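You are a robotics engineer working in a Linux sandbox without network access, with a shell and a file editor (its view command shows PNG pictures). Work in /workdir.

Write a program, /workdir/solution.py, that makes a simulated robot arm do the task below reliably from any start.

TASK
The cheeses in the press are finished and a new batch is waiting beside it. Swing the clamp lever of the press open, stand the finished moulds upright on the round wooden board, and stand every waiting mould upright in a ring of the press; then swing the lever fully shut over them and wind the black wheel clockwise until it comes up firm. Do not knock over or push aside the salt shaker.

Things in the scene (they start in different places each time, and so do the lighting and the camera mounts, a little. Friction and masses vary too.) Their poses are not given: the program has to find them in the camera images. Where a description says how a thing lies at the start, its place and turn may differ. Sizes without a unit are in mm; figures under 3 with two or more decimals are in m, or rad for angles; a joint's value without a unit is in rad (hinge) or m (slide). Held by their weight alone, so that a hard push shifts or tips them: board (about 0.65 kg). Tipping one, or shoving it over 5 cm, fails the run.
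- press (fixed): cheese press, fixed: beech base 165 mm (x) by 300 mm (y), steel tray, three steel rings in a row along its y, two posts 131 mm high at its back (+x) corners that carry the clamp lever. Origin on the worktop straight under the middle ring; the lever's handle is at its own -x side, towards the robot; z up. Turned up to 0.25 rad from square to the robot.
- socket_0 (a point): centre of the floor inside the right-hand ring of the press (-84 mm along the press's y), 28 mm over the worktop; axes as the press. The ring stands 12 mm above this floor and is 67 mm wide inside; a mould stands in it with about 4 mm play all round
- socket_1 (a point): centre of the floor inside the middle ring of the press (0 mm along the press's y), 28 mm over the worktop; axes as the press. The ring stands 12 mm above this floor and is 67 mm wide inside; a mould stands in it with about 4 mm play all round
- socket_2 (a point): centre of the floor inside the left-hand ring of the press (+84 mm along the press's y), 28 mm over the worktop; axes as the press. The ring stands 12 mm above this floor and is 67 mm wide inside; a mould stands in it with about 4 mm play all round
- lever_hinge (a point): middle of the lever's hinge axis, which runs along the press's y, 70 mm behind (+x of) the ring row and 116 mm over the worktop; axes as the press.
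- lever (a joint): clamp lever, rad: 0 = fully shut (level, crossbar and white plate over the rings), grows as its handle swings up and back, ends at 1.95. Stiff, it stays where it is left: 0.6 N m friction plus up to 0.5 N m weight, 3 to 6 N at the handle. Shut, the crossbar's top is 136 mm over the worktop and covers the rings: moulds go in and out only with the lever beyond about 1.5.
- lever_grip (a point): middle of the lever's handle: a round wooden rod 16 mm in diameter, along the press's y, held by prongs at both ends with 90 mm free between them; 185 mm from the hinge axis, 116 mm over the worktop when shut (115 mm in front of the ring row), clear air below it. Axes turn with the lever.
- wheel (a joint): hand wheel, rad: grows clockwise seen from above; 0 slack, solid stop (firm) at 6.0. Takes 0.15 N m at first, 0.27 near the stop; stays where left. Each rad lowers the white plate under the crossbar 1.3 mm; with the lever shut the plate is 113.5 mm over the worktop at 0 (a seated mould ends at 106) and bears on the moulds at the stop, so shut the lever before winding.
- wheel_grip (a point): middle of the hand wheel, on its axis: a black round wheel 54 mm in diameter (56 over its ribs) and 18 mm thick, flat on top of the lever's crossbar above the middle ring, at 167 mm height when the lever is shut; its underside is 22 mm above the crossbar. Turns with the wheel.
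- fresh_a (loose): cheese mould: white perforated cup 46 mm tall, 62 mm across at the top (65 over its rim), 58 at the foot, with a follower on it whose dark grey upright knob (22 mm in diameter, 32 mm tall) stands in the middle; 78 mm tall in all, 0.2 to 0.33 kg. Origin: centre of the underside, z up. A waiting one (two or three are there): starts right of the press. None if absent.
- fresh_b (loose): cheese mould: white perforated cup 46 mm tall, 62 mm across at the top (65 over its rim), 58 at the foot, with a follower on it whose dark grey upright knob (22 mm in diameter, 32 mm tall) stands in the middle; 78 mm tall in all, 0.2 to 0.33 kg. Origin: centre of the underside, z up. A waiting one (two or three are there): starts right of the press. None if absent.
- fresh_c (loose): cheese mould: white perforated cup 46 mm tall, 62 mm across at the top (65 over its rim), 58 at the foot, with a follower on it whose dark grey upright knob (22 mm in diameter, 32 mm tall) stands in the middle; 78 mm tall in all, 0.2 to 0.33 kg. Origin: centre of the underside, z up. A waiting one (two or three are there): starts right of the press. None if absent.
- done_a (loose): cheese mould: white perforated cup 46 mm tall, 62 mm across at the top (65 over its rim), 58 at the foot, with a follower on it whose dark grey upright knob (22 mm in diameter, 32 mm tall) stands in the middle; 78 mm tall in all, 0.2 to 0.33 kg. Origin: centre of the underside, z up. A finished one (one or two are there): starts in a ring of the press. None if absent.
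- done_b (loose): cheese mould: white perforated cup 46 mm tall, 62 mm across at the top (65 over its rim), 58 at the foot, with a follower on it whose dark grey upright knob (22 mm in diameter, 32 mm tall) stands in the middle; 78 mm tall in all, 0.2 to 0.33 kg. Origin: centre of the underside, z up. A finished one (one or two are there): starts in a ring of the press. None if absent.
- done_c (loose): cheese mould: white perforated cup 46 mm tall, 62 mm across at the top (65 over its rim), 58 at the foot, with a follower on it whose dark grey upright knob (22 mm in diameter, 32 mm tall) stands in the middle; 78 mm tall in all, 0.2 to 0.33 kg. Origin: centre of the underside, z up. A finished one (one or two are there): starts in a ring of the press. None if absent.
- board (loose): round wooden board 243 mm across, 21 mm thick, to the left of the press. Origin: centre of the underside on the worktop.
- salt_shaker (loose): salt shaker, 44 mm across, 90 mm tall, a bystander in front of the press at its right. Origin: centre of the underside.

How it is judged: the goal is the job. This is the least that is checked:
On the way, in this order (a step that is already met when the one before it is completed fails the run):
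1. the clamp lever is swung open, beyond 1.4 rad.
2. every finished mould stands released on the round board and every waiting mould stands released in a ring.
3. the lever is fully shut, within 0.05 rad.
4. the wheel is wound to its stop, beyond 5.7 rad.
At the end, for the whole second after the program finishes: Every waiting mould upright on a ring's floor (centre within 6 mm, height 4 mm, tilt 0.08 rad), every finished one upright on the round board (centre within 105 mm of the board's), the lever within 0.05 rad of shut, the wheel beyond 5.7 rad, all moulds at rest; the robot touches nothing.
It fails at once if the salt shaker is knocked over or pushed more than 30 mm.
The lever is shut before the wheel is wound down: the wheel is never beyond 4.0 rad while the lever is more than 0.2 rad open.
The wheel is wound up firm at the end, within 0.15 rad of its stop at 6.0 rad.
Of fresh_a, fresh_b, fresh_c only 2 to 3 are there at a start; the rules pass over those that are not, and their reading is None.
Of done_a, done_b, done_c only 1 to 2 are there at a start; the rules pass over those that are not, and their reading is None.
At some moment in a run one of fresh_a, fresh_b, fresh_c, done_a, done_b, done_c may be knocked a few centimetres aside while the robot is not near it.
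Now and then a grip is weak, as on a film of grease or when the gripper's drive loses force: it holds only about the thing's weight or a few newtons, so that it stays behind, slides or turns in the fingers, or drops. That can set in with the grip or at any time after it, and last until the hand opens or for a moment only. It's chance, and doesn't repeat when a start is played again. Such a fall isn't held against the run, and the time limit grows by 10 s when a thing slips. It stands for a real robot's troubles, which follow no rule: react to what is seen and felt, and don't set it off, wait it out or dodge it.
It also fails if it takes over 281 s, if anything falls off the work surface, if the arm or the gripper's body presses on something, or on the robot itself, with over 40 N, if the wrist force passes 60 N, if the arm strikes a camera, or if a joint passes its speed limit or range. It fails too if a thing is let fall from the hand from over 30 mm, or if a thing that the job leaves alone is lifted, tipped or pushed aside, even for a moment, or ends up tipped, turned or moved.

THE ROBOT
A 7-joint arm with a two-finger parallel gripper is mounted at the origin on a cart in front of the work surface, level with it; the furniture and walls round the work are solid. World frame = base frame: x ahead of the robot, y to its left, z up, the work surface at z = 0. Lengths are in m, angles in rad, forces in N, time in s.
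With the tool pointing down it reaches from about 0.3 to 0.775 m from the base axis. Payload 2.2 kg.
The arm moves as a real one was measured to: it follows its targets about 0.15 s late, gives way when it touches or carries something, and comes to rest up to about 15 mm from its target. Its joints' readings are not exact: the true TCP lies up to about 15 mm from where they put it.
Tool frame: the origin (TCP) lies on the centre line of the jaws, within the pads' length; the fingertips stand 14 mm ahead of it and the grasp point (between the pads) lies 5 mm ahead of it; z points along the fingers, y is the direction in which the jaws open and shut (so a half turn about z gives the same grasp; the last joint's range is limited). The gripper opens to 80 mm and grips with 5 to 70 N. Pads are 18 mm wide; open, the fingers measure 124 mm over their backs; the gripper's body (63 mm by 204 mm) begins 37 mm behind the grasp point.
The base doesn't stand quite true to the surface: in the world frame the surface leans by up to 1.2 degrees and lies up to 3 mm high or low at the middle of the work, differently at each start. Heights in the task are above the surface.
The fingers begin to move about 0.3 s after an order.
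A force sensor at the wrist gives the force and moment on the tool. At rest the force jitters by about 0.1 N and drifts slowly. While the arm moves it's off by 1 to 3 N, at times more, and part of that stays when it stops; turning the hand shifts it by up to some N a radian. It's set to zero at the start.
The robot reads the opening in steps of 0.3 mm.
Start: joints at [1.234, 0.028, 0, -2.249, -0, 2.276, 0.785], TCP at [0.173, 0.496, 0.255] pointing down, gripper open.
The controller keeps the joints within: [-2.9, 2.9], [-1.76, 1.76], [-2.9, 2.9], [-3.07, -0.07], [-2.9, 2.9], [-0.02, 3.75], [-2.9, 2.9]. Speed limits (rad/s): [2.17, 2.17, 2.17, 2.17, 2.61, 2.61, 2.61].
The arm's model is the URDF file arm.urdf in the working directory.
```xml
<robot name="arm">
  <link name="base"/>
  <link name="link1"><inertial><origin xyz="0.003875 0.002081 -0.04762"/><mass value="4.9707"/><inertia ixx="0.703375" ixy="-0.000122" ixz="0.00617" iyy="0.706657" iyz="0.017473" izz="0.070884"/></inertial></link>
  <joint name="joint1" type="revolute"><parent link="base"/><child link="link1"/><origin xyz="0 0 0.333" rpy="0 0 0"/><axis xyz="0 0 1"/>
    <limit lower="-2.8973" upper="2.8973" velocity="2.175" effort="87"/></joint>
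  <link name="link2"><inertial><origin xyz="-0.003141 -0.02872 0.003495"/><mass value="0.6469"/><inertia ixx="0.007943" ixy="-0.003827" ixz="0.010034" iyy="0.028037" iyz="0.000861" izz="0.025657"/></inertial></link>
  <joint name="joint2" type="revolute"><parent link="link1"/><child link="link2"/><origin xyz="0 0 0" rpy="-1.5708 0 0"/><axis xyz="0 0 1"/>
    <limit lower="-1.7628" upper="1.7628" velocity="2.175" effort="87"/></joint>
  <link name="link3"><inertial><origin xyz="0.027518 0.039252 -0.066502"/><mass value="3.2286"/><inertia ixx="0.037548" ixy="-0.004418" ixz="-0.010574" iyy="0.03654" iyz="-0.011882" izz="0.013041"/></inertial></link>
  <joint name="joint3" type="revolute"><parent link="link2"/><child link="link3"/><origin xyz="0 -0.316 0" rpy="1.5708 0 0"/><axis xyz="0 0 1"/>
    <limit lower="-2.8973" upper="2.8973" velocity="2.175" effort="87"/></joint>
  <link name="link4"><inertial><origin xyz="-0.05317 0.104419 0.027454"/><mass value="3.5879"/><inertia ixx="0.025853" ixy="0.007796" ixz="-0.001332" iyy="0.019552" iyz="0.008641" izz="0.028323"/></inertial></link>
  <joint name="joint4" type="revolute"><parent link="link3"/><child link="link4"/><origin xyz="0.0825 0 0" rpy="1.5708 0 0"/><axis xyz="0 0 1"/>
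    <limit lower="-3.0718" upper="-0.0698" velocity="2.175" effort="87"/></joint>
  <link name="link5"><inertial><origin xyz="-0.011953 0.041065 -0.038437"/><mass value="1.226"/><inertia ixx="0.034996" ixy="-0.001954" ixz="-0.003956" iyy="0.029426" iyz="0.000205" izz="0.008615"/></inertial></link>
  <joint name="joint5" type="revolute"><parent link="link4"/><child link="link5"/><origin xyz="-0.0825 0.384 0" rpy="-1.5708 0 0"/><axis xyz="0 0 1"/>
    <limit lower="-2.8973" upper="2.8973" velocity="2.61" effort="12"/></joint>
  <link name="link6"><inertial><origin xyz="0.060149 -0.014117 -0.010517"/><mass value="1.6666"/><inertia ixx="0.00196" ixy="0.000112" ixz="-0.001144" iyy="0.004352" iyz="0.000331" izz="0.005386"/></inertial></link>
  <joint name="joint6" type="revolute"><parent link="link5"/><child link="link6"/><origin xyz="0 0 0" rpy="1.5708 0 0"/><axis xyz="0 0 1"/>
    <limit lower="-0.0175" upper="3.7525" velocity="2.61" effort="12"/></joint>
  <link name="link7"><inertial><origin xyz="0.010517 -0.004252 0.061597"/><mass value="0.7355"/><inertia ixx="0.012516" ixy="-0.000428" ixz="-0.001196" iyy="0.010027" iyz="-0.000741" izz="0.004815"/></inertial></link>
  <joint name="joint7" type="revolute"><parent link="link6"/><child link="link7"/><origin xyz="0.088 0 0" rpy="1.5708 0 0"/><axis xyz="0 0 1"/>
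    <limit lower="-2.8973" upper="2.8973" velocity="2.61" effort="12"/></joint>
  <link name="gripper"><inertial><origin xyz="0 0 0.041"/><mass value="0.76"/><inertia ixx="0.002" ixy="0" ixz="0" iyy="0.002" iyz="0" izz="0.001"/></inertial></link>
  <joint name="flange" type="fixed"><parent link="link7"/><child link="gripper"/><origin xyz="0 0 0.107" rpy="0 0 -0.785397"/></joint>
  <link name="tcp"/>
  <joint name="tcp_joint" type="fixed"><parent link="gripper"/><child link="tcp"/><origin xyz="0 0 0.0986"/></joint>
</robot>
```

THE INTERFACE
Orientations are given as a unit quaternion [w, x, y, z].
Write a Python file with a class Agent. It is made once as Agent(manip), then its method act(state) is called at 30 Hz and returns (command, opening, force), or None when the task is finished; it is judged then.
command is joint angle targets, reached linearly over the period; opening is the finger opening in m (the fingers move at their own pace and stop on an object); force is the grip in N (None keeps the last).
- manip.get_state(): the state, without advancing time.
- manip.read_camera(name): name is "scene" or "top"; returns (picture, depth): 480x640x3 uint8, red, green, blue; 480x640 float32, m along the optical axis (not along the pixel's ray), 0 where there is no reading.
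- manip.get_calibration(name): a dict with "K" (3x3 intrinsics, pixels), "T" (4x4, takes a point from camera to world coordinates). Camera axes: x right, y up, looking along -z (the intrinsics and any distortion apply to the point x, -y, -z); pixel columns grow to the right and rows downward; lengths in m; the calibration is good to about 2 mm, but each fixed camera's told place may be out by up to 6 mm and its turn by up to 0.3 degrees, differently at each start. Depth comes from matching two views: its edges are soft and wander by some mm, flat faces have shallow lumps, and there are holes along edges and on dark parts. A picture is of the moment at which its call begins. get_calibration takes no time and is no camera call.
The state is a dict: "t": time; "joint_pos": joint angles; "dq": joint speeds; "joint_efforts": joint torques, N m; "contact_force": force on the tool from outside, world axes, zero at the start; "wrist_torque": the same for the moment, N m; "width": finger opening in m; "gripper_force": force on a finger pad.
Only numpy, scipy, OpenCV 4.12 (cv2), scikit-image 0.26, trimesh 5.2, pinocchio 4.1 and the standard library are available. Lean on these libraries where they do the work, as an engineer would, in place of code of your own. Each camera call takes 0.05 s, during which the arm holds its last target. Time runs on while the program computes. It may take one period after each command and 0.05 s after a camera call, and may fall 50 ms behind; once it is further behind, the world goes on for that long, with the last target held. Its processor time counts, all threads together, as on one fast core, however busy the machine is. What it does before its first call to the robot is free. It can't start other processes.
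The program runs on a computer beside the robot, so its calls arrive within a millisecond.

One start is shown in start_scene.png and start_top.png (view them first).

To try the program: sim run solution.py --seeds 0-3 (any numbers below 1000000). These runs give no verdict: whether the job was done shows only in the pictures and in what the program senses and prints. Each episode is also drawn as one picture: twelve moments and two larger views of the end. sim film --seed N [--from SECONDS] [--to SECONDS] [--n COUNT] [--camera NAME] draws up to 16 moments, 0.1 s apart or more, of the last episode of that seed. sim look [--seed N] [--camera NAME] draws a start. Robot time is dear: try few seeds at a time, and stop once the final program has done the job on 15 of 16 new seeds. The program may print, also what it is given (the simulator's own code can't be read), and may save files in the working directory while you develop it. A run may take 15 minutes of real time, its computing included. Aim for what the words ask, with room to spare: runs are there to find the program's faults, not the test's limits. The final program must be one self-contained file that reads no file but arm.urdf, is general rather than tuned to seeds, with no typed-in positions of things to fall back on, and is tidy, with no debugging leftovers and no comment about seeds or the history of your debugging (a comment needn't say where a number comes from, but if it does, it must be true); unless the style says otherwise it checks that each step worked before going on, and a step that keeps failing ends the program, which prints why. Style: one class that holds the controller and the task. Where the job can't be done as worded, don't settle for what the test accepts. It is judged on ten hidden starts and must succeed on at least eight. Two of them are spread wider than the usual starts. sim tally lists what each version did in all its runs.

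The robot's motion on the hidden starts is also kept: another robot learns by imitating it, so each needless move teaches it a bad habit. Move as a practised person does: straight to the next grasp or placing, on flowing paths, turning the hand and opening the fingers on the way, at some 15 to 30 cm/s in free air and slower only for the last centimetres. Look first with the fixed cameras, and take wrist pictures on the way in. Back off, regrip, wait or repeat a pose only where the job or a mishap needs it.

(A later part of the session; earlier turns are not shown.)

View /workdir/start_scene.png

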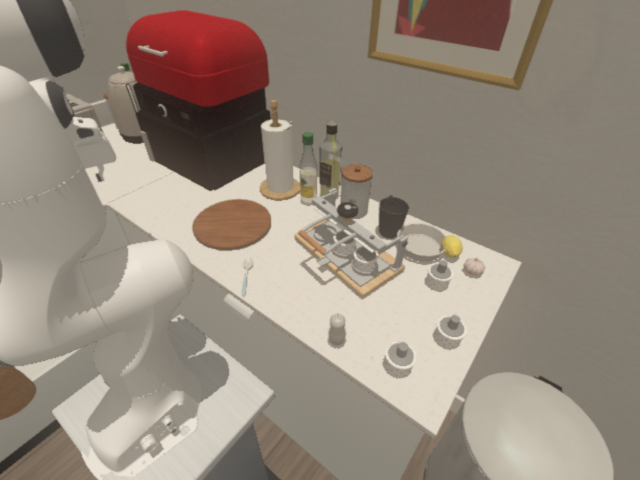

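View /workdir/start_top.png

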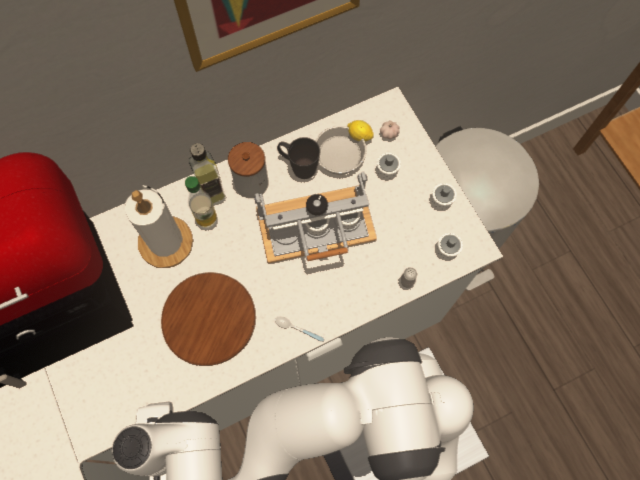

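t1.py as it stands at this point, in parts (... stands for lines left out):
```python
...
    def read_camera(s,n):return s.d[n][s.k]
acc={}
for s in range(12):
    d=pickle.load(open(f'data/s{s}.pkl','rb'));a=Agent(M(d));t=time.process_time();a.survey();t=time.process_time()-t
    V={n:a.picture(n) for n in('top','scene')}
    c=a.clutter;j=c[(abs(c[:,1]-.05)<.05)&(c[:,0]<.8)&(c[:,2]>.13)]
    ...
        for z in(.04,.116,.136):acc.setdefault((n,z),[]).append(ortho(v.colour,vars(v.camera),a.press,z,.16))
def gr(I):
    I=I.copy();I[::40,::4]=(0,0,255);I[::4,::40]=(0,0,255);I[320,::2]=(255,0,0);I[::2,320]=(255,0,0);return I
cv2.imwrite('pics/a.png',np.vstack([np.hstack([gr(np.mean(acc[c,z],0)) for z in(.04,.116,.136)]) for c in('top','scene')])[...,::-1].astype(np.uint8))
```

```bash
cd /workdir; export OMP_NUM_THREADS=1 OPENBLAS_NUM_THREADS=1; cat > t3.py <<'E'
exec(open('t1.py').read().split('acc={}')[0])
T=[]
for s in (0,2,3,6,10,11):
    d=pickle.load(open(f'data/s{s}.pkl','rb'));a=self=Agent(M(d));a.survey();v=a.picture('scene')
    u0=a.project(v,a.on_press(np.array([-.02,0,.07])))[0].astype(int)-[64,64]
    I=cv2.resize(v.colour[u0[1]:u0[1]+128,u0[0]:u0[0]+128,::-1],None,fx=5,fy=5,interpolation=cv2.INTER_CUBIC)
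    L=lambda a_,b:np.arange(a_,b+1e-6,.015)
    P=np.vstack([HANDLE+a.grid([0],L(-.045,.045),[0]),a.grid([-.015,.015],L(-.135,.135),[.136]),a.circle(.027,12)+[0,0,.176],a.grid([-.075],L(-.15,.15),[0,.02]),a.grid(L(-.075,.09),[-.15],[0,.02]),a.circle(.035,16)+[0,-.084,.04]])
    for p in (a.project(v,a.on_press(P))[0]-u0+.5)*5:cv2.circle(I,tuple(p.astype(int).tolist()),1,(255,0,0),-1)
    T.append(I)
    C=a.in_press(a.cloud(v,1))
    def h(x0,x1,y0,y1,z0,z1):
        m=((C>[x0,y0,z0])&(C<[x1,y1,z1])).all(1);return np.median(C[m],0)*1e3
    print(s,'bar',h(-.008,.008,-.12,-.06,.11,.16),'wheel',h(-.015,.015,-.015,.015,.15,.2),'rod',h(-.14,-.09,-.04,.04,.1,.15),'tray',h(-.055,-.04,-.12,-.03,0,.05),'ring',h(-.02,.02,-.1,-.07,0,.1),'table',h(-.2,-.12,-.15,.15,-.02,.02))
cv2.imwrite('pics/a.png',np.vstack([np.hstack(T[:3]),np.hstack(T[3:])]))
E
python3 t3.py
```

View /workdir/pics/a.png

```text
0 bar [ -2.8 -92.4 137.4] wheel [ -3.1  -3.2 179.5] rod [-117.8    1.4  122.5] tray [-46.2 -79.7  28. ] ring [  1.6 -86.   29.5] table [-162.4  -11.7   -1.3]
2 bar [ -2.4 -97.  141.4] wheel [ -6.5  -4.  182.8] rod [-121.    -8.2  133.2] tray [-46.5 -82.4  28. ] ring [-11.3 -93.2  83.6] table [-160.9  -19.1   -0.4]
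3 bar [ -3.9 -90.  141. ] wheel [ -6.9  -4.3 181.8] rod [-121.    -4.5  134.7] tray [-46.4 -81.7  28.6] ring [  2.3 -83.8  26.8] table [-163.2    9.5    0.5]
6 bar [ -2.7 -88.9 141.7] wheel [ -5.3  -4.5 184.9] rod [-119.4   -4.3  133.4] tray [-46.2 -82.7  26.8] ring [-11.4 -91.3  80.7] table [-157.8    5.4    0.3]
10 bar [ -3.3 -93.5 136.4] wheel [ -3.6  -3.1 175.4] rod [-119.5   -7.6  121.9] tray [-46.9 -79.4  28.5] ring [-11.5 -91.7  83.9] table [-164.   -6.   -0.]
11 bar [ -2.7 -91.1 135.4] wheel [ -1.9  -4.2 175.1] rod [-115.9   -2.5  117.6] tray [-47.4 -79.4  27.8] ring [ -9.5 -91.3  81.3] table [-161.   -19.5    0. ]
```

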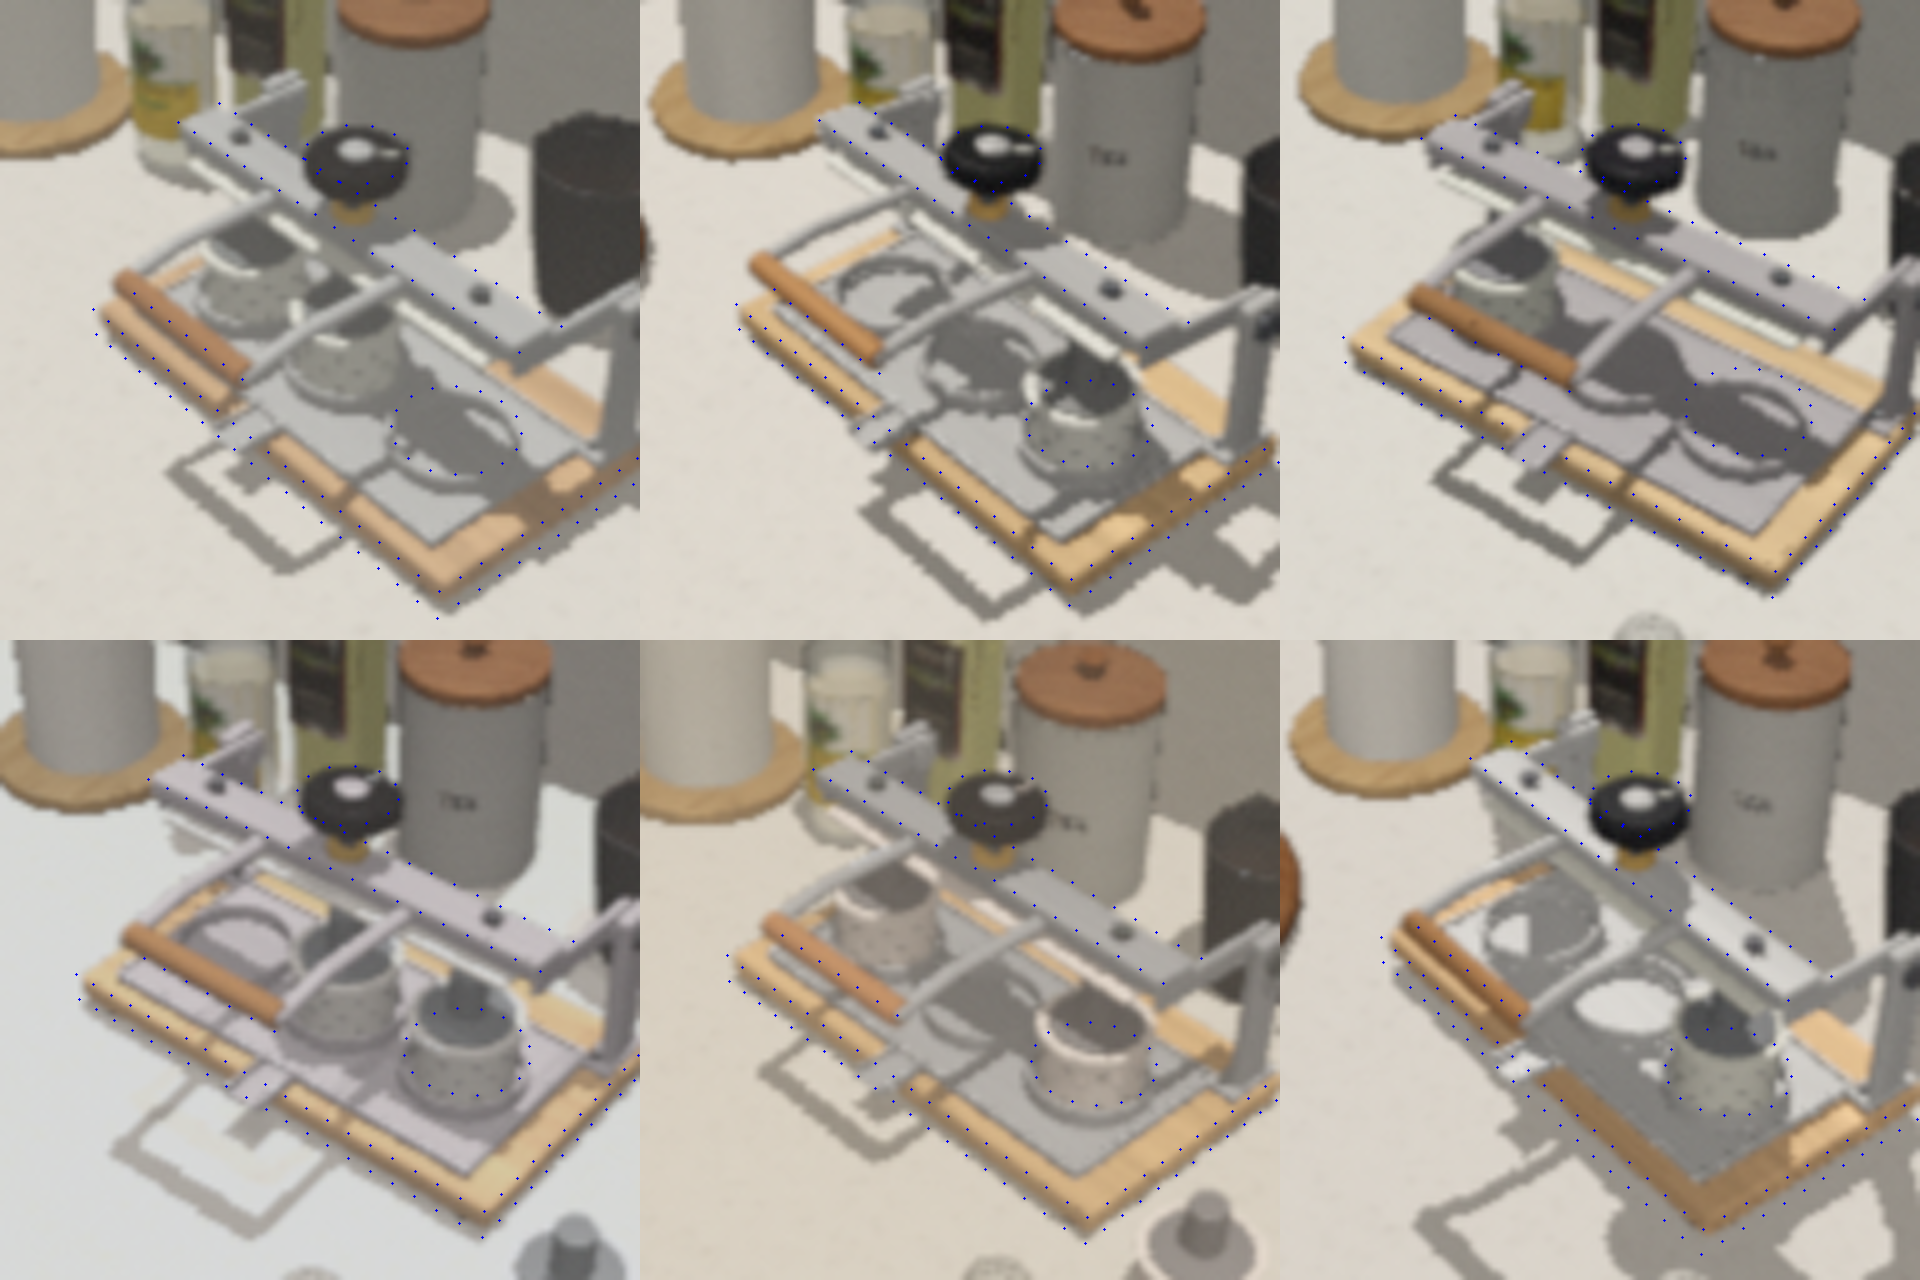

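```bash
cd /workdir; export OMP_NUM_THREADS=1 OPENBLAS_NUM_THREADS=1; cat > /tmp/ed.py <<'EOF'
s=open('solution.py').read()
def between(a,b,new):
    global s
    i=s.index(a);j=s.index(b,i);s=s[:i]+new+s[j:]
between('    def find_press','    def find_board','''    def find_press(self, view):
        """(x, y, yaw) of the shut press: roughly from its heights, then from its base's edges."""
        heights, corner = self.height_map(view)
        parts = [(self.circle(0.018, 12), 0.175),                                               # wheel
                 (self.grid([-0.012, 0, 0.012], np.r_[-0.13:-0.04:0.01, 0.05:0.135:0.01], [0]), 0.135),   # crossbar
                 (self.grid([-0.07, -0.05], np.r_[-0.14:0.15:0.02], [0]), 0.026)]               # base
        wheels = self.peaks(np.abs(heights - 0.175) < 0.014, 0.025) * CELL + corner
        nearby = self.grid([-CELL, 0, CELL], [-CELL, 0, CELL], np.arange(-0.45, 0.46, 0.03))
        frames = (np.c_[wheels, np.zeros(len(wheels))][:, None] + nearby).reshape(-1, 3)
        scores = np.zeros(len(frames))
        for points, height in parts:
            cells = np.moveaxis((self.placed(frames, points)[..., :2] - corner) / CELL, -1, 0)
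            scores += (np.abs(ndimage.map_coordinates(heights, cells, order=0) - height) < 0.014).mean(1)
        if scores.max(initial=0) < 1.3:
            raise RuntimeError("cannot find the press")
        rough = frames[scores.argmax()]

        wood = self.woodiness(view)
        front, side = np.r_[-0.12:-0.02:0.005, 0.02:0.12:0.005], np.arange(-0.055, 0.03, 0.003)
        edges = [(self.grid([-0.060], front, [0.025]), [-0.003, 0, 0]),     # points, step into the wood
                 (self.grid([-0.075], front, [0.014]), [0.003, 0, 0]),
                 (self.grid(side, [-0.130], [0.027]), [0, -0.003, 0]),
                 (self.grid(side, [-0.150], [0.013]), [0, 0.003, 0])]
        inside = np.vstack([points + step for points, step in edges])
        outside = np.vstack([points - step for points, step in edges])
        unit = np.array([0.001, 0.001, 0.01])

        def misfit(change):
            frame = rough + change * unit
            return (self.sample(view, wood, self.placed(frame, outside))
                    - self.sample(view, wood, self.placed(frame, inside))).mean(-1)

        changes = self.grid(np.arange(-12, 13, 3.0), np.arange(-12, 13, 4.0), np.arange(-6, 7, 3.0))
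        return rough + self.polish(misfit, changes[misfit(changes).argmin()]) * unit

    def lever_angle(self, view):
        """The lever's angle: roughly from the depth of its parts, then from the wooden handle."""
        rod = np.linspace(-0.04, 0.04, 9)
        angles = np.arange(-0.03, 1.96, 0.01)
        handle = self.on_lever(HANDLE + self.grid([0], rod, [0]), angles)
        others = self.on_lever(np.vstack([self.grid([-0.09, -0.07, -0.05], [-0.05, 0.05], [0.122]),
                                          self.grid([0], [-0.11, -0.08, 0.08, 0.11], [0.128])]), angles)
        gaps = self.depth_gap(view, np.concatenate([handle, others], 1))
        present = (np.abs(gaps + 0.003) < 0.015).mean(1) - (gaps > 0.04).mean(1)
        across = np.cross(handle - view.camera.T[:3, 3], handle[0, -1] - handle[0, 0])
        across /= np.linalg.norm(across, axis=-1, keepdims=True)
        wood = self.woodiness(view)
        ridge = sum(weight * self.sample(view, wood, handle + offset * across).mean(1)
                    for offset, weight in ((-0.011, -1), (-0.005, 1), (0.005, 1), (0.011, -1)))
        rough = angles[ndimage.gaussian_filter1d(present, 2).argmax()]
        return angles[np.where(np.abs(angles - rough) < 0.07, ridge, -np.inf).argmax()]

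''')
between('        cell = 0.004\n','        places = []','''        heights, corner = self.height_map(view)
        found = [self.fit_mould(view, np.r_[corner + peak * CELL, floor], 0.018)
                 for floor in (0.0, SOCKETS[0, 2])
                 for peak in self.peaks(np.abs(heights - floor - RIM_HEIGHT - 0.006) < 0.016, 0.03)]
''')
between('    def height_map','    # ------','''    def height_map(self, view):
        """Highest seen point in each cell, indexed [x, y], and the place of the first cell."""
        corner = np.array([0.2, -0.9])
        points = self.cloud(view, 1)
        heights = np.zeros((round(0.7 / CELL), round(1.8 / CELL)))
        np.maximum.at(heights, tuple(np.round((points[:, :2] - corner) / CELL).astype(int).T), points[:, 2])
        return heights, corner

    @staticmethod
    def peaks(layer, radius):
        """Cells at the middle of blobs of about the given radius."""
        cover = cv2.GaussianBlur(layer.astype(np.float32), (0, 0), 0.6 * radius / CELL)
        return np.argwhere((cover > 0.25) & (cover == cv2.dilate(cover, np.ones((7, 7)))))

''')
between('    def on_lever','    @staticmethod\n    def polish','''    def on_lever(self, points, angles):
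        """Where points of the shut lever are when it is opened by one or several angles."""
        x, y, z = np.moveaxis(points - HINGE, -1, 0)
        swung = np.multiply.outer(np.exp(-1j * np.asarray(angles)), x + 1j * z)
        return self.on_press(HINGE + np.stack([swung.real, np.broadcast_to(y, swung.shape), swung.imag], -1))

''')
s=s.replace("TRIES = 4\n","TRIES = 4\nCELL = 0.005                                        # of height maps\n")
s=s.replace('''        self.board = self.find_board(views["top"])
''','''        self.board = self.find_board(views["top"])
        self.lever = self.lever_angle(views["scene"])
''')
s=s.replace("np.arange(-reach, reach + 0.001, 0.002)","np.arange(-reach, reach + 0.001, 0.003)")
between('    def run(self)','    # ---------------------------------------------------------------- perception','''    def run(self):
        self.survey()
        self.command = np.array(self.state["joint_pos"])
        self.target = self.hand_pose()
        yield from self.open_lever()
        yield from self.arrange_moulds()
        yield from self.shut_lever()
        yield from self.wind_wheel()
        self.moulds = [mould for mould in self.moulds if not mould.fresh]
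        yield from self.arrange_moulds()
        yield from self.follow([self.exit_pose()])
        yield from self.wait(0.2)
        print("Done: moulds changed, lever shut, wheel firm.")

    # ---------------------------------------------------------------- lever

    def open_lever(self):
        for _ in range(TRIES):
            yield from self.swing_lever(LEVER_OPEN)
            if self.lever > LEVER_OPEN - 0.1:
                return
            print(f"The lever opened only to {self.lever:.2f} rad.")
        raise RuntimeError("the lever would not open")

    def shut_lever(self):
        for _ in range(TRIES):
            yield from self.swing_lever(-0.08)
            if self.lever < 0.035:
                return
            print(f"The lever is still {self.lever:.2f} rad open.")
        raise RuntimeError("the lever would not shut")

    def handle_pose(self, angle):
        """Jaws across the handle, the hand leaning back so that its body clears the wheel."""
        x, y, z = self.on_lever(HANDLE, angle)
        pose = np.array([x, y, z, self.press[2] + np.pi / 2, np.interp(angle, [0.1, 1.6], [0.44, 0.1])])
        return self.backed_off(pose, GRASP_POINT - 0.003)

    def swing_lever(self, angle):
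        """Take the handle, swing it to an angle or to its stop, let go and see where it is."""
        grasp = self.handle_pose(self.lever)
        path = yield from self.plan([grasp], KNOB_OPENING)
        yield from self.follow(path, creep=0.008, looks=(0.2, 0.07), opening=KNOB_OPENING)
        if (yield from self.grip(0.016, 25.0)):
            unloaded = self.wrench()

            def blocked():
                load = self.wrench(2) - unloaded
                at_stop = angle < 0 and load[2] > 9 and self.hand_pose()[2] < HANDLE[2] + 0.015
                return at_stop or np.linalg.norm(load[:3]) > 28 or self.state["width"] < 0.008

            arc = [self.handle_pose(a) for a in np.linspace(self.lever, angle, 16)[1:]]
            self.touching = True
            if (yield from self.follow(arc, speed=0.18, creep=0.022 if angle < 0 else 0, until=blocked)):
                yield from self.relax()
            yield from self.wait(0.15)
        view = yield from self.release(KNOB_OPENING)
        self.lever = self.lever_angle(view)

    # ---------------------------------------------------------------- moulds

    def arrange_moulds(self):
        """Move moulds until both cameras show each of them where it belongs."""
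        checked = False
        while True:
            yield from self.recover_missing()
            astray = [mould for mould in self.moulds if not self.is_home(mould)]
            if not astray and checked:
                return
            checked = not astray
            if checked:
                self.track_moulds(self.picture("top"), precise=False)
                continue
            mould = min(astray, key=lambda m: (m.fresh, -self.in_press(m.place)[1]))
            mould.tries += 1
            if mould.tries > TRIES + 1:
                raise RuntimeError("a mould could not be brought to its place")
            if (yield from self.pick(mould)):
                yield from self.put_down(mould)
            self.held = None

    def is_home(self, mould):
        if mould.fresh:
            return np.linalg.norm(self.on_press(SOCKETS) - mould.place, axis=1).min() < 0.009
        return self.distance(mould.place, self.board) < BOARD_RADIUS - RIM_RADIUS

    def home_for(self, mould):
        """Where a mould should go: the farthest free ring, or a free spot near the board's middle."""
        others = [other for other in self.moulds if other is not mould]
        if mould.fresh:
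            spots = self.on_press(SOCKETS[[2, 1, 0] if sum(m.fresh for m in others) == 2 else [2, 0, 1]])
            room = 0.06
        else:
            shifts = [[0, 0.045, 0], [0, -0.045, 0]] if any(not m.fresh for m in others) else [[0, 0, 0]]
            spots = self.board + np.vstack([shifts, self.circle(0.06, 12), self.circle(0.08, 12)])
            room = 0.08
        gaps = [min([room] + [self.distance(spot, other.place) for other in others]) for spot in spots]
        return spots[np.argmax(gaps)]

    def pick(self, mould):
        """Grip a mould by its knob. False if it has moved meanwhile or the grip is empty."""
        planned = mould.place.copy()
        turns = (0, 0.4, -0.4, 0.8, 1.2, 1.6, -0.8, -1.2)
        grasps = [np.r_[planned + [0, 0, KNOB_GRIP], self.press[2] + turn, 0] for turn in turns]
        path = yield from self.plan(grasps, KNOB_OPENING, mould)

        def gone():
            return mould.missing or np.linalg.norm(mould.place - planned) > 0.012

        if (yield from self.follow(path, creep=0.008, looks=(0.09,), opening=KNOB_OPENING, until=gone,
                                   shift=lambda: mould.place - planned)):
            print("A mould has moved while the hand was on its way.")
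            return False
        if not (yield from self.grip(0.022, 45.0)):
            print("The fingers missed a knob.")
            yield from self.release(KNOB_OPENING)
            return False
        self.held = mould
        return True

    def put_down(self, mould):
        """Carry the gripped mould home, set it down by feel and let go."""
        pose = self.hand_pose()
        offset = self.placed((0, 0, -pose[3]), pose[:3] - mould.place) * [1, 0, 1]  # the jaws centre it sideways
        home = self.home_for(mould)
        yaws = self.press[2] + np.array([0, 0.15, -0.15] if mould.fresh else [0.4, 0, 0.8, 1.2])
        goals = [np.r_[home + self.placed((0, 0, yaw), offset), yaw, 0] for yaw in yaws]
        path = yield from self.plan(goals, self.state["width"], mould)
        seated = path[-1].copy()
        looks, creep = (0.075,), 0.03 if mould.fresh else 0.02
        for _ in range(TRIES):
            path[-1] = seated - [0, 0, 0.012, 0, 0]
            load = yield from self.lower(path, seated[2] + creep - 0.012, creep, looks)
            if load is None:
                print("A mould has slipped from the fingers.")
                mould.missing, self.held = True, None
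                self.opening = KNOB_OPENING
                return
            mould.place = home
            early = self.hand_pose()[2] - seated[2] > RING_HEIGHT / 2
            if not (mould.fresh and early) or self.is_seated(home):
                break
            # It stands on the ring's edge: the moment tells on which side.
            contact = np.array([-load[4], load[3]])
            seated[:2] -= 0.004 * contact / np.linalg.norm(contact)
            print("A mould met the edge of its ring.")
            above = self.target + [0, 0, 0.006, 0, 0]
            yield from self.follow([above, np.r_[seated[:2], above[2:]]])
            yield from self.wait(0.3)
            path, looks = [seated], ()
        self.held = None
        yield from self.release(KNOB_OPENING)

    def lower(self, path, feel_below, creep, looks):
        """Follow a path until the held mould bears on something. The load then, or None if it is lost."""
        unloaded = self.wrench()

        def stopped():
            nonlocal unloaded
            self.touching = self.target[2] < feel_below and self.distance(self.target, path[-1]) < 0.002
            if not self.touching or self.hand_pose()[2] > feel_below - 0.001:
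                unloaded = self.wrench()
            return self.state["width"] < 0.012 or self.wrench(2)[2] - unloaded[2] > (3.5 if self.touching else 8)

        if not (yield from self.follow(path, creep=creep, looks=looks, until=stopped)):
            yield from self.wait(0.3, until=stopped)
        if self.state["width"] < 0.012 or not stopped():
            self.touching = False
            return None
        yield from self.wait(0.07)
        load = self.wrench(2) - unloaded
        yield from self.relax(np.array([0, 0, 1, 0, 0]))
        return load

    def is_seated(self, socket):
        fit = self.fit_mould(self.picture("scene"), socket, 0.021)
        return fit is not None and np.linalg.norm(fit[1] - socket) < 0.007

    def track_moulds(self, view, precise=True):
        """Update the places of the moulds in sight; mark those that are seen to be gone."""
        for mould in self.moulds:
            if mould is self.held or (self.lever < 1 and self.floor_under(mould.place) > BOARD_HEIGHT):
                continue
            gaps = self.depth_gap(view, mould.place + self.circle(0.024, 16) + [0, 0, RIM_HEIGHT])
            if np.mean(gaps > -0.045) < 0.75:
                continue
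            fit = self.fit_mould(view, mould.place, 0.009)
            if fit is None:
                mould.missing = np.mean(gaps > 0.03) > 0.25
            elif precise or self.distance(fit[1], mould.place) > 0.01:
                mould.place = fit[1]

    def recover_missing(self):
        """Find moulds that were dropped or knocked aside, lifting the hand out of the way if need be."""
        for attempt in range(TRIES):
            if not any(mould.missing for mould in self.moulds):
                return
            if attempt:
                side = np.sign(self.in_press(self.target)[1]) * (-1) ** attempt
                aside = self.target[:2] if attempt == 1 else self.on_press(np.array([-0.12, -0.25 * side, 0]))[:2]
                path = yield from self.plan([np.r_[aside, 0.22, self.target[3], 0]], KNOB_OPENING, approach=0)
                yield from self.follow(path)
            yield from self.wait(0.3)
            for name in ("scene", "top"):
                missing = [mould for mould in self.moulds if mould.missing]
                for place in self.find_moulds(self.picture(name)) if missing else ():
                    if missing and all(m.missing or self.distance(m.place, place) > 0.04 for m in self.moulds):
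                        mould = missing.pop(np.argmin([self.distance(m.place, place) for m in missing]))
                        mould.place, mould.missing = place, False
        if any(mould.missing for mould in self.moulds):
            raise RuntimeError("a mould is no longer seen standing upright")

    # ---------------------------------------------------------------- wheel

    def wind_wheel(self):
        """Turn the wheel clockwise in strokes of about half a turn until it comes up firm."""
        stroke = 3.3
        start = np.r_[self.on_press(WHEEL) + [0, 0, GRASP_POINT], self.press[2] + np.pi / 2, 0]
        path = yield from self.plan([start], 0.08, approach=0.045)
        yield from self.follow(path, creep=0.008, looks=(0.06,), opening=0.08)
        turned = 0.0
        for _ in range(2 + TRIES):
            if not (yield from self.grip(0.055, 40.0)):
                raise RuntimeError("the fingers missed the wheel")
            unloaded, yaw = self.wrench(), self.hand_pose()[3]
            brisk = np.clip(WHEEL_TRAVEL - 0.7 - turned, 0, stroke) if turned < WHEEL_TRAVEL else 0
            self.touching = True
            firm = yield from self.follow([self.target - [0, 0, 0, stroke, 0]], creep_speed=0.1,
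                                          creep=(stroke - brisk) * POSE_SCALE[3],
                                          until=lambda: self.wrench(2)[5] - unloaded[5] > 0.6)
            yield from self.wait(0.1)
            if firm:
                yield from self.relax()
            turned += yaw - self.hand_pose()[3]
            yield from self.release(0.08)
            if firm:
                if turned < WHEEL_TRAVEL - 1.5:
                    raise RuntimeError(f"the wheel jammed after {turned:.1f} rad")
                return
            yield from self.follow([start])
        raise RuntimeError("the wheel did not come up firm")

    # ---------------------------------------------------------------- gripper

    def grip(self, size, force):
        """Close the fingers; whether they stopped on something of the given size."""
        self.opening, self.grip_force = 0.0, force
        widths = deque(maxlen=4)

        def closed():
            widths.append(self.state["width"])
            self.touching = widths[-1] < size + 0.008
            return self.touching and len(widths) == 4 and np.ptp(widths) < 0.0005

        yield from self.wait(1.8, until=closed)
        return abs(self.state["width"] - size) < 0.005

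    def release(self, opening):
        """Open the fingers, and take a picture while they finish."""
        clear = min(self.state["width"] + 0.012, opening - 0.003)
        self.opening = opening
        if not (yield from self.wait(2.0, until=lambda: self.state["width"] > clear)):
            raise RuntimeError("the fingers would not open")
        self.touching = False
        return (yield from self.look())

    # ---------------------------------------------------------------- paths

    @staticmethod
    def backed_off(pose, length):
        """A pose drawn back along the fingers."""
        outward = pose[:2] / np.linalg.norm(pose[:2])
        return pose + length * np.r_[-np.sin(pose[4]) * outward, np.cos(pose[4]), 0, 0]

    def exit_pose(self):
        return self.backed_off(self.target, 0.05)

    def plan(self, goals, opening, mould=None, approach=0.055):
        """The shortest of a few routes to one of the goals that keeps clear of everything."""
        obstacles = self.obstacles(mould)
        start = self.target
        if self.clearance(start[None], 0.08, self.obstacles(None)) < 0.04 or self.held:
            leave = self.exit_pose()
        else:
            leave = start
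        room = [min(self.clearance(goal[None], opening, obstacles), MARGIN) for goal in goals]
        goals = [goal for goal, gap in zip(goals, room) if gap > max(room) - 0.001][:2]
        routes = []
        for goal, height, front in product(goals, (0, 0.16, 0.205, 0.25), (None, -0.02, -0.07)):
            first, last = leave.copy(), self.backed_off(goal, approach)
            first[2], last[2] = max(first[2], height), max(last[2], height)
            vias = []
            if front is not None:
                # Pass in front of the lever, with the hand as it is at the end nearer to the press.
                inner, outer = sorted([first, last], key=lambda p: abs(self.in_press(p)[1]) + p[2])
                y = self.in_press(outer)[1]
                vias = [np.r_[self.on_press(np.array([front, np.clip(y, -0.22, 0.22), outer[2]])), inner[3:]]]
            routes.append(np.array([start, first, *vias, last, goal]))
        routes.sort(key=lambda r: np.linalg.norm(np.diff(r, axis=0) * POSE_SCALE, axis=1).sum())
        best = (-np.inf, None)
        for count, route in enumerate(routes):
            poses, along = self.rounded(route, 0.02)
            inner = (along > 0.035) & (along < along[-1] - 0.035)
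            gap = self.clearance(poses[inner], opening, obstacles) if inner.any() else MARGIN
            if gap > best[0] + 0.001:
                best = (gap, route)
            if gap >= min(MARGIN, max(room) + 0.01):
                break
        self.dbg = (count, best[0], room, best[1])
        if best[0] < 0:
            raise RuntimeError("there is no clear path for the hand")
        yield
        return list(best[1][1:])

    def obstacles(self, ignored):
        """Points on the surroundings, the press and the standing moulds."""
        span = np.linspace(-0.14, 0.14, 15)
        lever = np.vstack([self.grid([-0.022, 0.022], span, [0.112, 0.136]),
                           self.grid(np.arange(-0.115, -0.02, 0.02), [-0.052, 0.052], [0.11, 0.128]),
                           self.grid([-0.115], span[5:10], [0.108, 0.124]),
                           self.grid([0.04], [-0.135, 0.135], [0.11, 0.13]),
                           self.circle(0.028, 10) + [0, 0, 0.176]])
        fixed = np.vstack([self.grid([0.058, 0.082], [-0.146, -0.13, 0.13, 0.146], np.arange(0.031, 0.14, 0.02)),
                           self.grid([-0.075, 0.08], span, [0.028]), self.grid([-0.03, 0.03], span[1:-1], [0.04])])
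        shape = np.vstack([self.circle(RIM_RADIUS, 12) + [0, 0, RIM_HEIGHT], self.circle(0.011, 4) + [0, 0, MOULD_HEIGHT]])
        return np.vstack([self.clutter, self.on_lever(lever, self.lever), self.on_press(fixed)]
                         + [mould.place + shape for mould in self.moulds if mould is not ignored])

    def clearance(self, poses, opening, obstacles):
        """Least distance from the hand, and the mould it holds, to the obstacles over some poses."""
        centres = np.array([[0, 0, 0.01], [0, 0, 0.068], [0, -0.045, 0.12], [0, 0, 0.22]])
        halves = np.array([[0.011, opening / 2 + 0.018, 0.024], [0.032, 0.102, 0.036],  # fingers, body
                           [0.038, 0.045, 0.02], [0.047, 0.047, 0.12]])                 # housing, wrist
        least = np.inf
        low, high = poses[:, :3].min(0) - [0.18, 0.18, 0.12], poses[:, :3].max(0) + [0.15, 0.15, 0.4]
        obstacles = obstacles[((obstacles > low) & (obstacles < high)).all(1)]
        for x, y, z, yaw, lean in poses:
            bearing = np.arctan2(y, x)
            axes = pin.rpy.rpyToMatrix(0, -lean, bearing) @ pin.rpy.rpyToMatrix(0, 0, yaw - bearing)
            local = (obstacles - [x, y, z]) @ axes
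            local = local[(np.abs(local[:, 0]) < 0.09) & (np.abs(local[:, 1]) < 0.15)]
            least = (np.abs(local[:, None] - centres) - halves).max(2).min(initial=least)
            if self.held:
                beside = np.hypot(local[:, 0], local[:, 1]) - RIM_RADIUS + 0.006
                least = np.maximum(beside, -local[:, 2] - KNOB_GRIP - 0.005).min(initial=least)
        return least

    @staticmethod
    def rounded(route, spacing):
        """Evenly spaced poses along a route with its corners rounded, and the distance to each."""
        points = np.array(route) * POSE_SCALE
        points = points[np.r_[True, np.linalg.norm(np.diff(points, axis=0), axis=1) > 1e-6]]
        lengths = np.linalg.norm(np.diff(points, axis=0), axis=1)
        pieces, t = [points[:1]], np.linspace(0, 1, 40)[:, None]
        for i in range(1, len(points) - 1):
            cuts = np.minimum(lengths[i - 1:i + 1] / 2, min(0.08, lengths[i - 1:i + 1].min()))
            before = (points[i - 1] - points[i]) * cuts[0] / lengths[i - 1]
            after = (points[i + 1] - points[i]) * cuts[1] / lengths[i]
            pieces.append(points[i] + (1 - t) ** 2 * before + t ** 2 * after)
        curve = np.vstack(pieces + [points[-1:]])
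        along = np.r_[0, np.linalg.norm(np.diff(curve, axis=0), axis=1).cumsum()]
        even = np.linspace(0, max(along[-1], 1e-5), max(5, int(along[-1] / spacing)))
        return np.column_stack([np.interp(even, along, column) for column in curve.T]) / POSE_SCALE, even

    def follow(self, path, speed=SPEED, creep=0.0, creep_speed=CREEP, looks=(), opening=None, until=None, shift=None):
        """Move smoothly through the poses of a path; True if `until` cut the move short.

        The last `creep` metres are slow. Pictures are taken at the distances `looks` from the end,
        the fingers go to `opening` on the way, and `shift` tells how far the goal has moved.
        """
        poses, along = self.rounded([self.target, *path], 0.002)
        step, left = along[1], along[-1] - along
        bend = np.linalg.norm(np.diff(poses * POSE_SCALE, 2, axis=0), axis=1) / step ** 2
        squared = np.r_[0, ACCELERATION / (bend + 1e-9), 0].clip(max=np.where(left < creep, creep_speed, speed) ** 2)
        ramp = 2 * ACCELERATION * along
        speeds = np.sqrt(np.minimum(np.minimum.accumulate(squared - ramp) + ramp,
                                    np.minimum.accumulate((squared + ramp)[::-1])[::-1] - ramp).clip(0))
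        times = np.r_[0, np.cumsum(2 * step / (speeds[1:] + speeds[:-1]))]
        if opening is not None:
            self.opening = opening
        looks, looking, moved = list(looks), iter(()), np.zeros(5)
        for time in np.arange(PERIOD, times[-1] + PERIOD, PERIOD):
            if looks and np.interp(time, times, left) < looks[0]:
                looks, looking = [mark for mark in looks if mark < np.interp(time, times, left) - 0.02], self.look()
            next(looking, None)
            if until and until():
                return True
            if shift:
                moved[:3] += 0.3 * (shift() - moved[:3])
            self.target = np.array([np.interp(time, times, column) for column in poses.T]) + moved
            yield
        return False

    def wait(self, seconds, until=None):
        for _ in range(round(seconds / PERIOD)):
            if until and until():
                return True
            yield
        return False

    def relax(self, axes=1):
        """Stop pressing: bring the target most of the way back to where the hand is."""
        step = 0.2 * axes * (self.hand_pose() - self.target)
        for _ in range(3):
            self.target = self.target + step
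            yield

    # ---------------------------------------------------------------- arm

    def wrench(self, ticks=6):
        return np.mean(list(self.wrenches)[-ticks:], 0)

    def tool(self, joints, errors):
        """The tool's frame in the work frame, and its twist per unit of each error."""
        jacobian = pin.computeFrameJacobian(self.model, self.data, joints + errors[:7], self.tcp, pin.LOCAL_WORLD_ALIGNED)
        eye = self.cameras["scene"].T[:3, 3]
        turn = pin.exp3(errors[10:])
        frame = (pin.SE3(turn, errors[7:10] + eye - turn @ eye) * pin.SE3(self.level)
                 * pin.updateFramePlacement(self.model, self.data, self.tcp))
        mount = np.eye(6)
        mount[:3, 3:] = pin.skew(eye - frame.translation)
        return frame, np.hstack([jacobian, mount])

    def pose_of(self, joints):
        frame, twists = self.tool(joints, self.errors_used)
        angles = ANGLE_ROWS @ joints + [np.pi / 4, 0, 0, 0]
        return np.r_[frame.translation, angles], np.vstack([twists[:3, :7], ANGLE_ROWS])

    def hand_pose(self):
        return self.pose_of(self.state["joint_pos"])[0][:5]

    def servo(self):
        """Joint targets for the present target pose, within the joints' ranges and speeds."""
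        if not self.touching:
            self.errors_used += 0.25 * (self.errors - self.errors_used)
        self.targets.append(self.target)
        if not self.touching:
            pace = np.abs(self.targets[-1] - self.targets[0]) * POSE_SCALE / (LAG_TICKS * PERIOD)
            gain = 3.0 / (1 + (pace / 0.04) ** 2 + (pace.max() / 0.2) ** 2)
            limit = 0.015 / POSE_SCALE
            self.trim = np.clip(self.trim + gain * PERIOD * (self.targets[0] - self.hand_pose()), -limit, limit)
        joints = self.command
        for _ in range(2):
            pose, jacobian = self.pose_of(joints)
            miss = np.r_[self.target + self.trim, 0, 0] - pose
            joints = joints + np.linalg.solve(jacobian.T @ jacobian + 1e-5 * np.eye(7), jacobian.T @ miss)
        joints = np.clip(joints, self.model.lowerPositionLimit + 0.04, self.model.upperPositionLimit - 0.04)
        change = joints - self.command
        self.command = self.command + change / max(1, np.max(np.abs(change) / (0.75 * PERIOD * self.model.velocityLimit)))
        return self.command

    # ---------------------------------------------------------------- seeing the hand

    def look(self):
        """Take a scene picture and update the hand's calibration and the moulds' places from it."""
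        state = self.manip.get_state()
        view = self.picture("scene")
        self.calibrate(view, state)
        yield
        self.track_moulds(view)
        return view

    def calibrate(self, view, state):
        """Correct the error estimates from the wrist's dark patch, the body's flank and a pad."""
        eye, image_axes = view.camera.T[:3, 3], view.camera.T[:3, :2].T

        def update(point, directions, seen, noise):
            frame, twists = self.tool(state["joint_pos"], self.errors)
            rows = directions @ (twists[:3] - pin.skew(frame.rotation @ point) @ twists[3:])
            miss = directions @ (seen - frame.act(point))
            weight = np.linalg.inv(rows @ self.errors_cov @ rows.T + np.diag(noise) ** 2)
            self.inn.append((point[2], miss, miss @ weight @ miss))
            if miss @ weight @ miss < 20:
                gain = self.errors_cov @ rows.T @ weight
                self.errors = self.errors + gain @ miss
                self.errors_cov = self.errors_cov - gain @ rows @ self.errors_cov
            return self.tool(state["joint_pos"], self.errors)[0]

        self.inn = []
        self.errors_cov[7:10, 7:10] += 0.0004 ** 2 * np.eye(3)
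        frame = self.tool(state["joint_pos"], self.errors)[0]
        sight = frame.actInv(eye)
        if sight[0] > -0.2 * np.linalg.norm(sight):
            return
        seen = self.find_dark(view, frame, PATCH + self.grid([0], [-0.014, 0.014], [-0.01, 0.01]), 12)
        if seen is not None:
            along = (seen - eye) / np.linalg.norm(seen - eye)
            gaps = self.depth_gap(view, seen + self.grid([0], [-0.008, 0, 0.008], [-0.005, 0, 0.005]) @ frame.rotation.T)
            if np.isfinite(gaps).sum() > 4:
                seen = seen + (seen - eye) * np.nanmedian(gaps) / self.project(view, seen)[1]
                sideways = np.linalg.svd(along[None])[2][1:]
                frame = update(PATCH, np.vstack([sideways, along]), seen, [0.0012, 0.0012, 0.0025])
        flank = self.grid([FLANK_X], np.linspace(-0.06, 0.06, 13), [-0.064, -0.058, -0.052])
        points = flank @ frame.rotation.T + frame.translation
        gaps = self.depth_gap(view, points)
        if np.mean(np.abs(gaps) < 0.03) > 0.8:
            middle = points.mean(0)
            seen = middle + (middle - eye) * np.nanmedian(gaps) / self.project(view, middle)[1]
            frame = update(flank.mean(0), frame.rotation[:, :1].T, seen, [0.0015])
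        if state["width"] > 0.04:
            pad = self.grid([-0.009, 0.009], -np.sign(sight[1]) * (state["width"] / 2 + np.array([0, 0.005])), [-0.004, 0.014])
            seen = self.find_dark(view, frame, pad, 4)
            if seen is not None:
                update(pad.mean(0), np.linalg.svd((seen - eye)[None])[2][1:], seen, [0.0015, 0.0015])

    def find_dark(self, view, frame, corners, reach):
        """Where the middle of a dark part of the hand is seen, taken at its expected depth, or None."""
        points = corners @ frame.rotation.T + frame.translation
        pixels = self.project(view, points)[0]
        low, high = np.floor(pixels.min(0)).astype(int) - 2, np.ceil(pixels.max(0)).astype(int) + 3
        if (low < reach).any() or (high + reach > view.shade.shape[::-1]).any():
            return None
        template = np.zeros(8 * (high - low)[::-1], np.float32)
        cv2.fillConvexPoly(template, cv2.convexHull(np.round((pixels - low + 0.5) * 8 - 0.5).astype(np.int32)), -1)
        template = cv2.GaussianBlur(cv2.resize(template, tuple(high - low), interpolation=cv2.INTER_AREA), (0, 0), 0.6)
        window = view.shade[low[1] - reach:high[1] + reach, low[0] - reach:high[0] + reach]
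        match = cv2.resize(cv2.matchTemplate(window, template, cv2.TM_CCOEFF_NORMED), None, fx=9, fy=9,
                           interpolation=cv2.INTER_LANCZOS4)
        _, score, _, peak = cv2.minMaxLoc(match)
        middle, depth = self.project(view, points.mean(0))
        return self.unproject(view, middle + (np.array(peak) - 4) / 9 - reach, depth) if score > 0.72 else None

''')
s=s.replace("fresh=fresh, missing=False)","fresh=fresh, missing=False, tries=0)")
open('solution.py','w').write(s)
EOF
python3 /tmp/ed.py; sed -i "s/'jar',j.*np.median(j\[:,2\]),/'lever %.2f'%a.lever,/" t1.py; python3 t1.py
cat > dbg_tail.py <<'E'

# ---- development wrapper
import pickle, time as _t
np.set_printoptions(linewidth=220,suppress=True,precision=1)
_A=Agent
class _M:
    def __init__(s,m): s.m=m;s.fr=[]
    def get_state(s): return s.m.get_state()
    def get_calibration(s,n): return s.m.get_calibration(n)
    def read_camera(s,n):
        st=s.m.get_state();r=s.m.read_camera(n);a=s.a
        s.fr.append(dict(name=n,st=st,pic=r,held=a.held is not None,lever=a.lever,errors=a.errors.copy(),moulds=[m.place.copy() for m in a.moulds]));return r
def _wrap(name):
    def f(self,*a,**k):
        r=yield from getattr(_A,name)(self,*a,**k)
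        x=''
        if name=='plan': x=(self.dbg[0],round(self.dbg[1]*1e3),np.array(self.dbg[2])*1e3,len(r))
        if name=='lower': x=(None if r is None else r*[1,1,1,100,100,100],'rel',(self.hand_pose()-a[0][-1])[:3]*1e3-[0,0,12])
        if name=='grip': x=(r,round(self.state['width']*1e3,1),'err',(self.hand_pose()-self.target)*1e3,self.wrench()[:3])
        if name=='swing_lever': x=round(self.lever,2),self.hand_pose()*1e3
        if name=='put_down': x=self.in_press(a[0].place)*1e3
        if name=='arrange_moulds': x=[self.in_press(m.place)*1e3 if m.fresh else (m.place-self.board)*1e3 for m in self.moulds]
        self.note(name,x);return r
    return f
class Agent(_A):
    def __init__(s,m):
        super().__init__(_M(m));s.manip.a=s;s.log=[]
    def note(s,*x): print('%.1f'%s.state['t'],*[str(y).replace('array','').replace('np.','') for y in x])
    def act(s,st):
        try: r=super().act(st)
        except Exception:
            import traceback;traceback.print_exc();r=None
        if r is None:
            k='data/r%.4f'%s.manip.get_calibration('top')['T'][0][3];print(k,len(s.manip.fr),'pictures; errors',s.errors*1e3)
            pickle.dump(dict(log=s.log,n=len(s.manip.fr),**{c+'_cal':s.manip.get_calibration(c) for c in('top','scene')}),open(k+'.pkl','wb'))
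            for i,f in enumerate(s.manip.fr):pickle.dump(f,open(k+'_%02d.pkl'%i,'wb'))
        else: s.log.append(dict(st=st,target=s.target.copy(),pose=s.hand_pose(),trim=s.trim.copy(),touch=s.touching,cmd=r[0].copy(),op=r[1]))
        return r
for _n in('plan','lower','grip','swing_lever','put_down','wind_wheel','arrange_moulds'): setattr(Agent,_n,_wrap(_n))
E
```

```text
0 0.78 [ 569.4  -32.1 -238.9] dyaw [ -0.1   0.1 -12.7] board [449.1 322.7  21. ] [0, 1, 1] 5 4080 lever 0.04 [3, 3]
      [ 343.2 -315.1    0. ] [-152.8 -328.5    0. ] [337.2   3.1] [522.5   0.8] [-1.5 -0.6  0. ]
      [ 460.5 -404.6    0. ] [ -17.6 -387.7    0. ] [326.5   2.7] [528.8   4.7] [-1.6 -0.8 -0. ]
      [ 576.4 -263.8    0. ] [  61.6 -223.5    0. ] [273.5   2.4] [504.1  -5.7] [-0.7 -0.2  0. ]
1 0.66 [562.5  55.5 226.1] dyaw [ 0.1 -0.1 -2.8] board [402.1 351.3  21. ] [1, 0, 1] 4 4320 lever 0.07 [2, 3]
      [ 498.  -347.8    0. ] [-153.3 -378.6    0. ] [335.5   2.2] [466.3  -2.8] [-2.6  0.   0. ]
      [ 450.8 -199.9    0. ] [-166.2 -223.9    0. ] [313.5   1.3] [467.7   3.5] [-2.9  0.3 -0. ]
2 0.68 [ 550.6   14.9 -204.4] dyaw [-0.1 -0.  -5.2] board [451.5 369.7  21. ] [1, 0, 0] 3 4165 lever 0.10 [2, 3]
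      [ 444.3 -386.2   -0. ] [ -22.7 -414.3   -0. ] [368.8   2.4] [473.   -4.1] [-1.1  0.7  0. ]
      [ 611.5 -296.6    0. ] [ 122.8 -292.6    0. ] [291.3   1.6] [460.2  -2.9] [-1.1  0.1  0. ]
3 0.63 [543.9   6.8  43.5] dyaw [ 0.1  0.  -6.6] board [411.7 364.9  21. ] [0, 0, 1] 3 3994 lever 0.09 [3, 2]
      [ 355.3 -257.1   -0. ] [-199.9 -255.4   -0. ] [294.9   3. ] [330.8  -2.5] [-0.8 -0.4  0. ]
      [ 474.4 -334.8    0. ] [ -84.3 -338.2    0. ] [290.    1.8] [355.2  -7. ] [-0.4 -0.6  0. ]
4 0.70 [ 566.7  -17.7 -206.4] dyaw [  0.1   0.1 -10.7] board [439.7 334.7  21. ] [1, 0, 1] 4 4428 lever 0.08 [2, 2]
      [ 410.7 -309.8    0. ] [ -92.9 -317.9    0. ] [293.3   1.9] [339.7  -2. ] [-1.6  0.7  0. ]
      [ 547.8 -308.6    0. ] [  41.1 -288.6    0. ] [272.6   3. ] [355.6   3.3] [-1.7 -0.3 -0. ]
5 0.69 [ 581.2   48.3 -103.8] dyaw [ 0.   0.  -9.9] board [424.  363.8  21. ] [1, 1, 0] 4 3642 lever 0.05 [2, 3]
      [ 484.2 -365.6   -0. ] [ -53.6 -421.7   -0. ] [329.1   1.9] [303.  -0.] [-2.5  0.1  0. ]
      [ 560.6 -307.4    0. ] [  16.3 -355.9    0. ] [287.9   2.4] [317.1   0.5] [-1.8 -0.1  0. ]
6 0.96 [565.8  15.3 -59.2] dyaw [ -0.   0. -10.] board [399.4 347.4  21. ] [1, 1, 0] 5 3831 lever 0.10 [3, 3]
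      [ 348.  -357.8    0. ] [-195.3 -385.3    0. ] [252.7   3. ] [292.4   4.9] [ 0.4 -1.1  0. ]
      [ 458.7 -192.7    0. ] [ -94.6 -213.9    0. ] [247.3   2.9] [276.1   2.7] [ 0.1 -0.3  0. ]
      [ 581.8 -283.9    0. ] [  33.7 -297.7    0. ] [232.9   2.7] [267.4   0.8] [ 0.5 -0.6  0. ]
7 0.76 [ 585.7   24.3 -139.7] dyaw [-0.  -0.   0.6] board [472.  340.9  21. ] [1, 0, 1] 5 3813 lever 0.06 [3, 3]
      [ 342.9 -390.5    0. ] [-182.7 -444.6    0. ] [377.2   2.3] [497.7   3.3] [3.3 0.6 0. ]
      [ 564.2 -370.6    0. ] [  33.7 -394.     0. ] [340.6  -0.5] [453.9  -1.5] [1.5 1.9 0. ]
      [ 483.6 -262.4    0. ] [ -61.2 -298.2    0. ] [326.6   1.8] [457.3  -0.2] [2.1 0.7 0. ]
8 0.96 [559.9  58.  144.8] dyaw [ 0.1  0.1 -8.1] board [416.2 363.3  21. ] [0, 1, 1] 4 3773 lever 0.09 [3, 2]
      [ 434.8 -306.8    0. ] [-176.5 -343.     0. ] [239.7   1.6] [227.3  -0.9] [-1.5 -0.2  0. ]
      [ 563.1 -351.     0. ] [ -55.9 -405.2    0. ] [215.    3.8] [254.2  -2.7] [-1. -1.  0.]
9 0.70 [573.6  12.1 139. ] dyaw [  0.   -0.2 -12.8] board [410.4 367.5  21. ] [1, 0, 0] 3 4344 lever 0.07 [2, 3]
      [ 579.6 -380.2   -0. ] [ -48.4 -389.3   -0. ] [278.1   1.4] [262.9   0.9] [-0.3 -0.1  0. ]
      [ 320.6 -267.1    0. ] [-289.2 -241.5    0. ] [237.9   1.6] [282.7   0.3] [-0.8  0.3  0. ]
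10 0.88 [ 588.     7.2 -174.9] dyaw [ 0.   0.1 -7. ] board [411.  369.8  21. ] [1, 0, 1] 5 3942 lever 0.04 [1, 4]
      [ 353.2 -407.3    0. ] [-159.1 -449.     0. ] [350.6   3.1] [388.3  -9.7] None
      [ 422.8 -309.7    0. ] [-107.5 -340.8    0. ] [305.4   2.5] [379.5  -7.8] [1.  1.1 0. ]
      [ 486.1 -193.1    0. ] [ -65.5 -215.     0. ] [263.2   1. ] [369.1 -10.3] None
11 0.71 [ 555.6   11.3 -247.2] dyaw [ 0.1 -0.   9.6] board [445.1 347.4  21. ] [1, 0, 0] 4 4417 lever -0.02 [3, 3]
      [ 345.6 -346.     0. ] [-116.2 -397.7    0. ] [357.    1.8] [541.2   1.3] [ 0.1 -2.6  0. ]
      [ 441. -334.    0.] [ -26.6 -362.8    0. ] [330.5   2.6] [565.9  -2.9] [ 0.7 -2.2  0. ]
      [ 589.2 -248.7    0. ] [  96.2 -243.8    0. ] [245.4   1.6] [537.5  -0.4] [ 1.7 -1.4  0. ]
```

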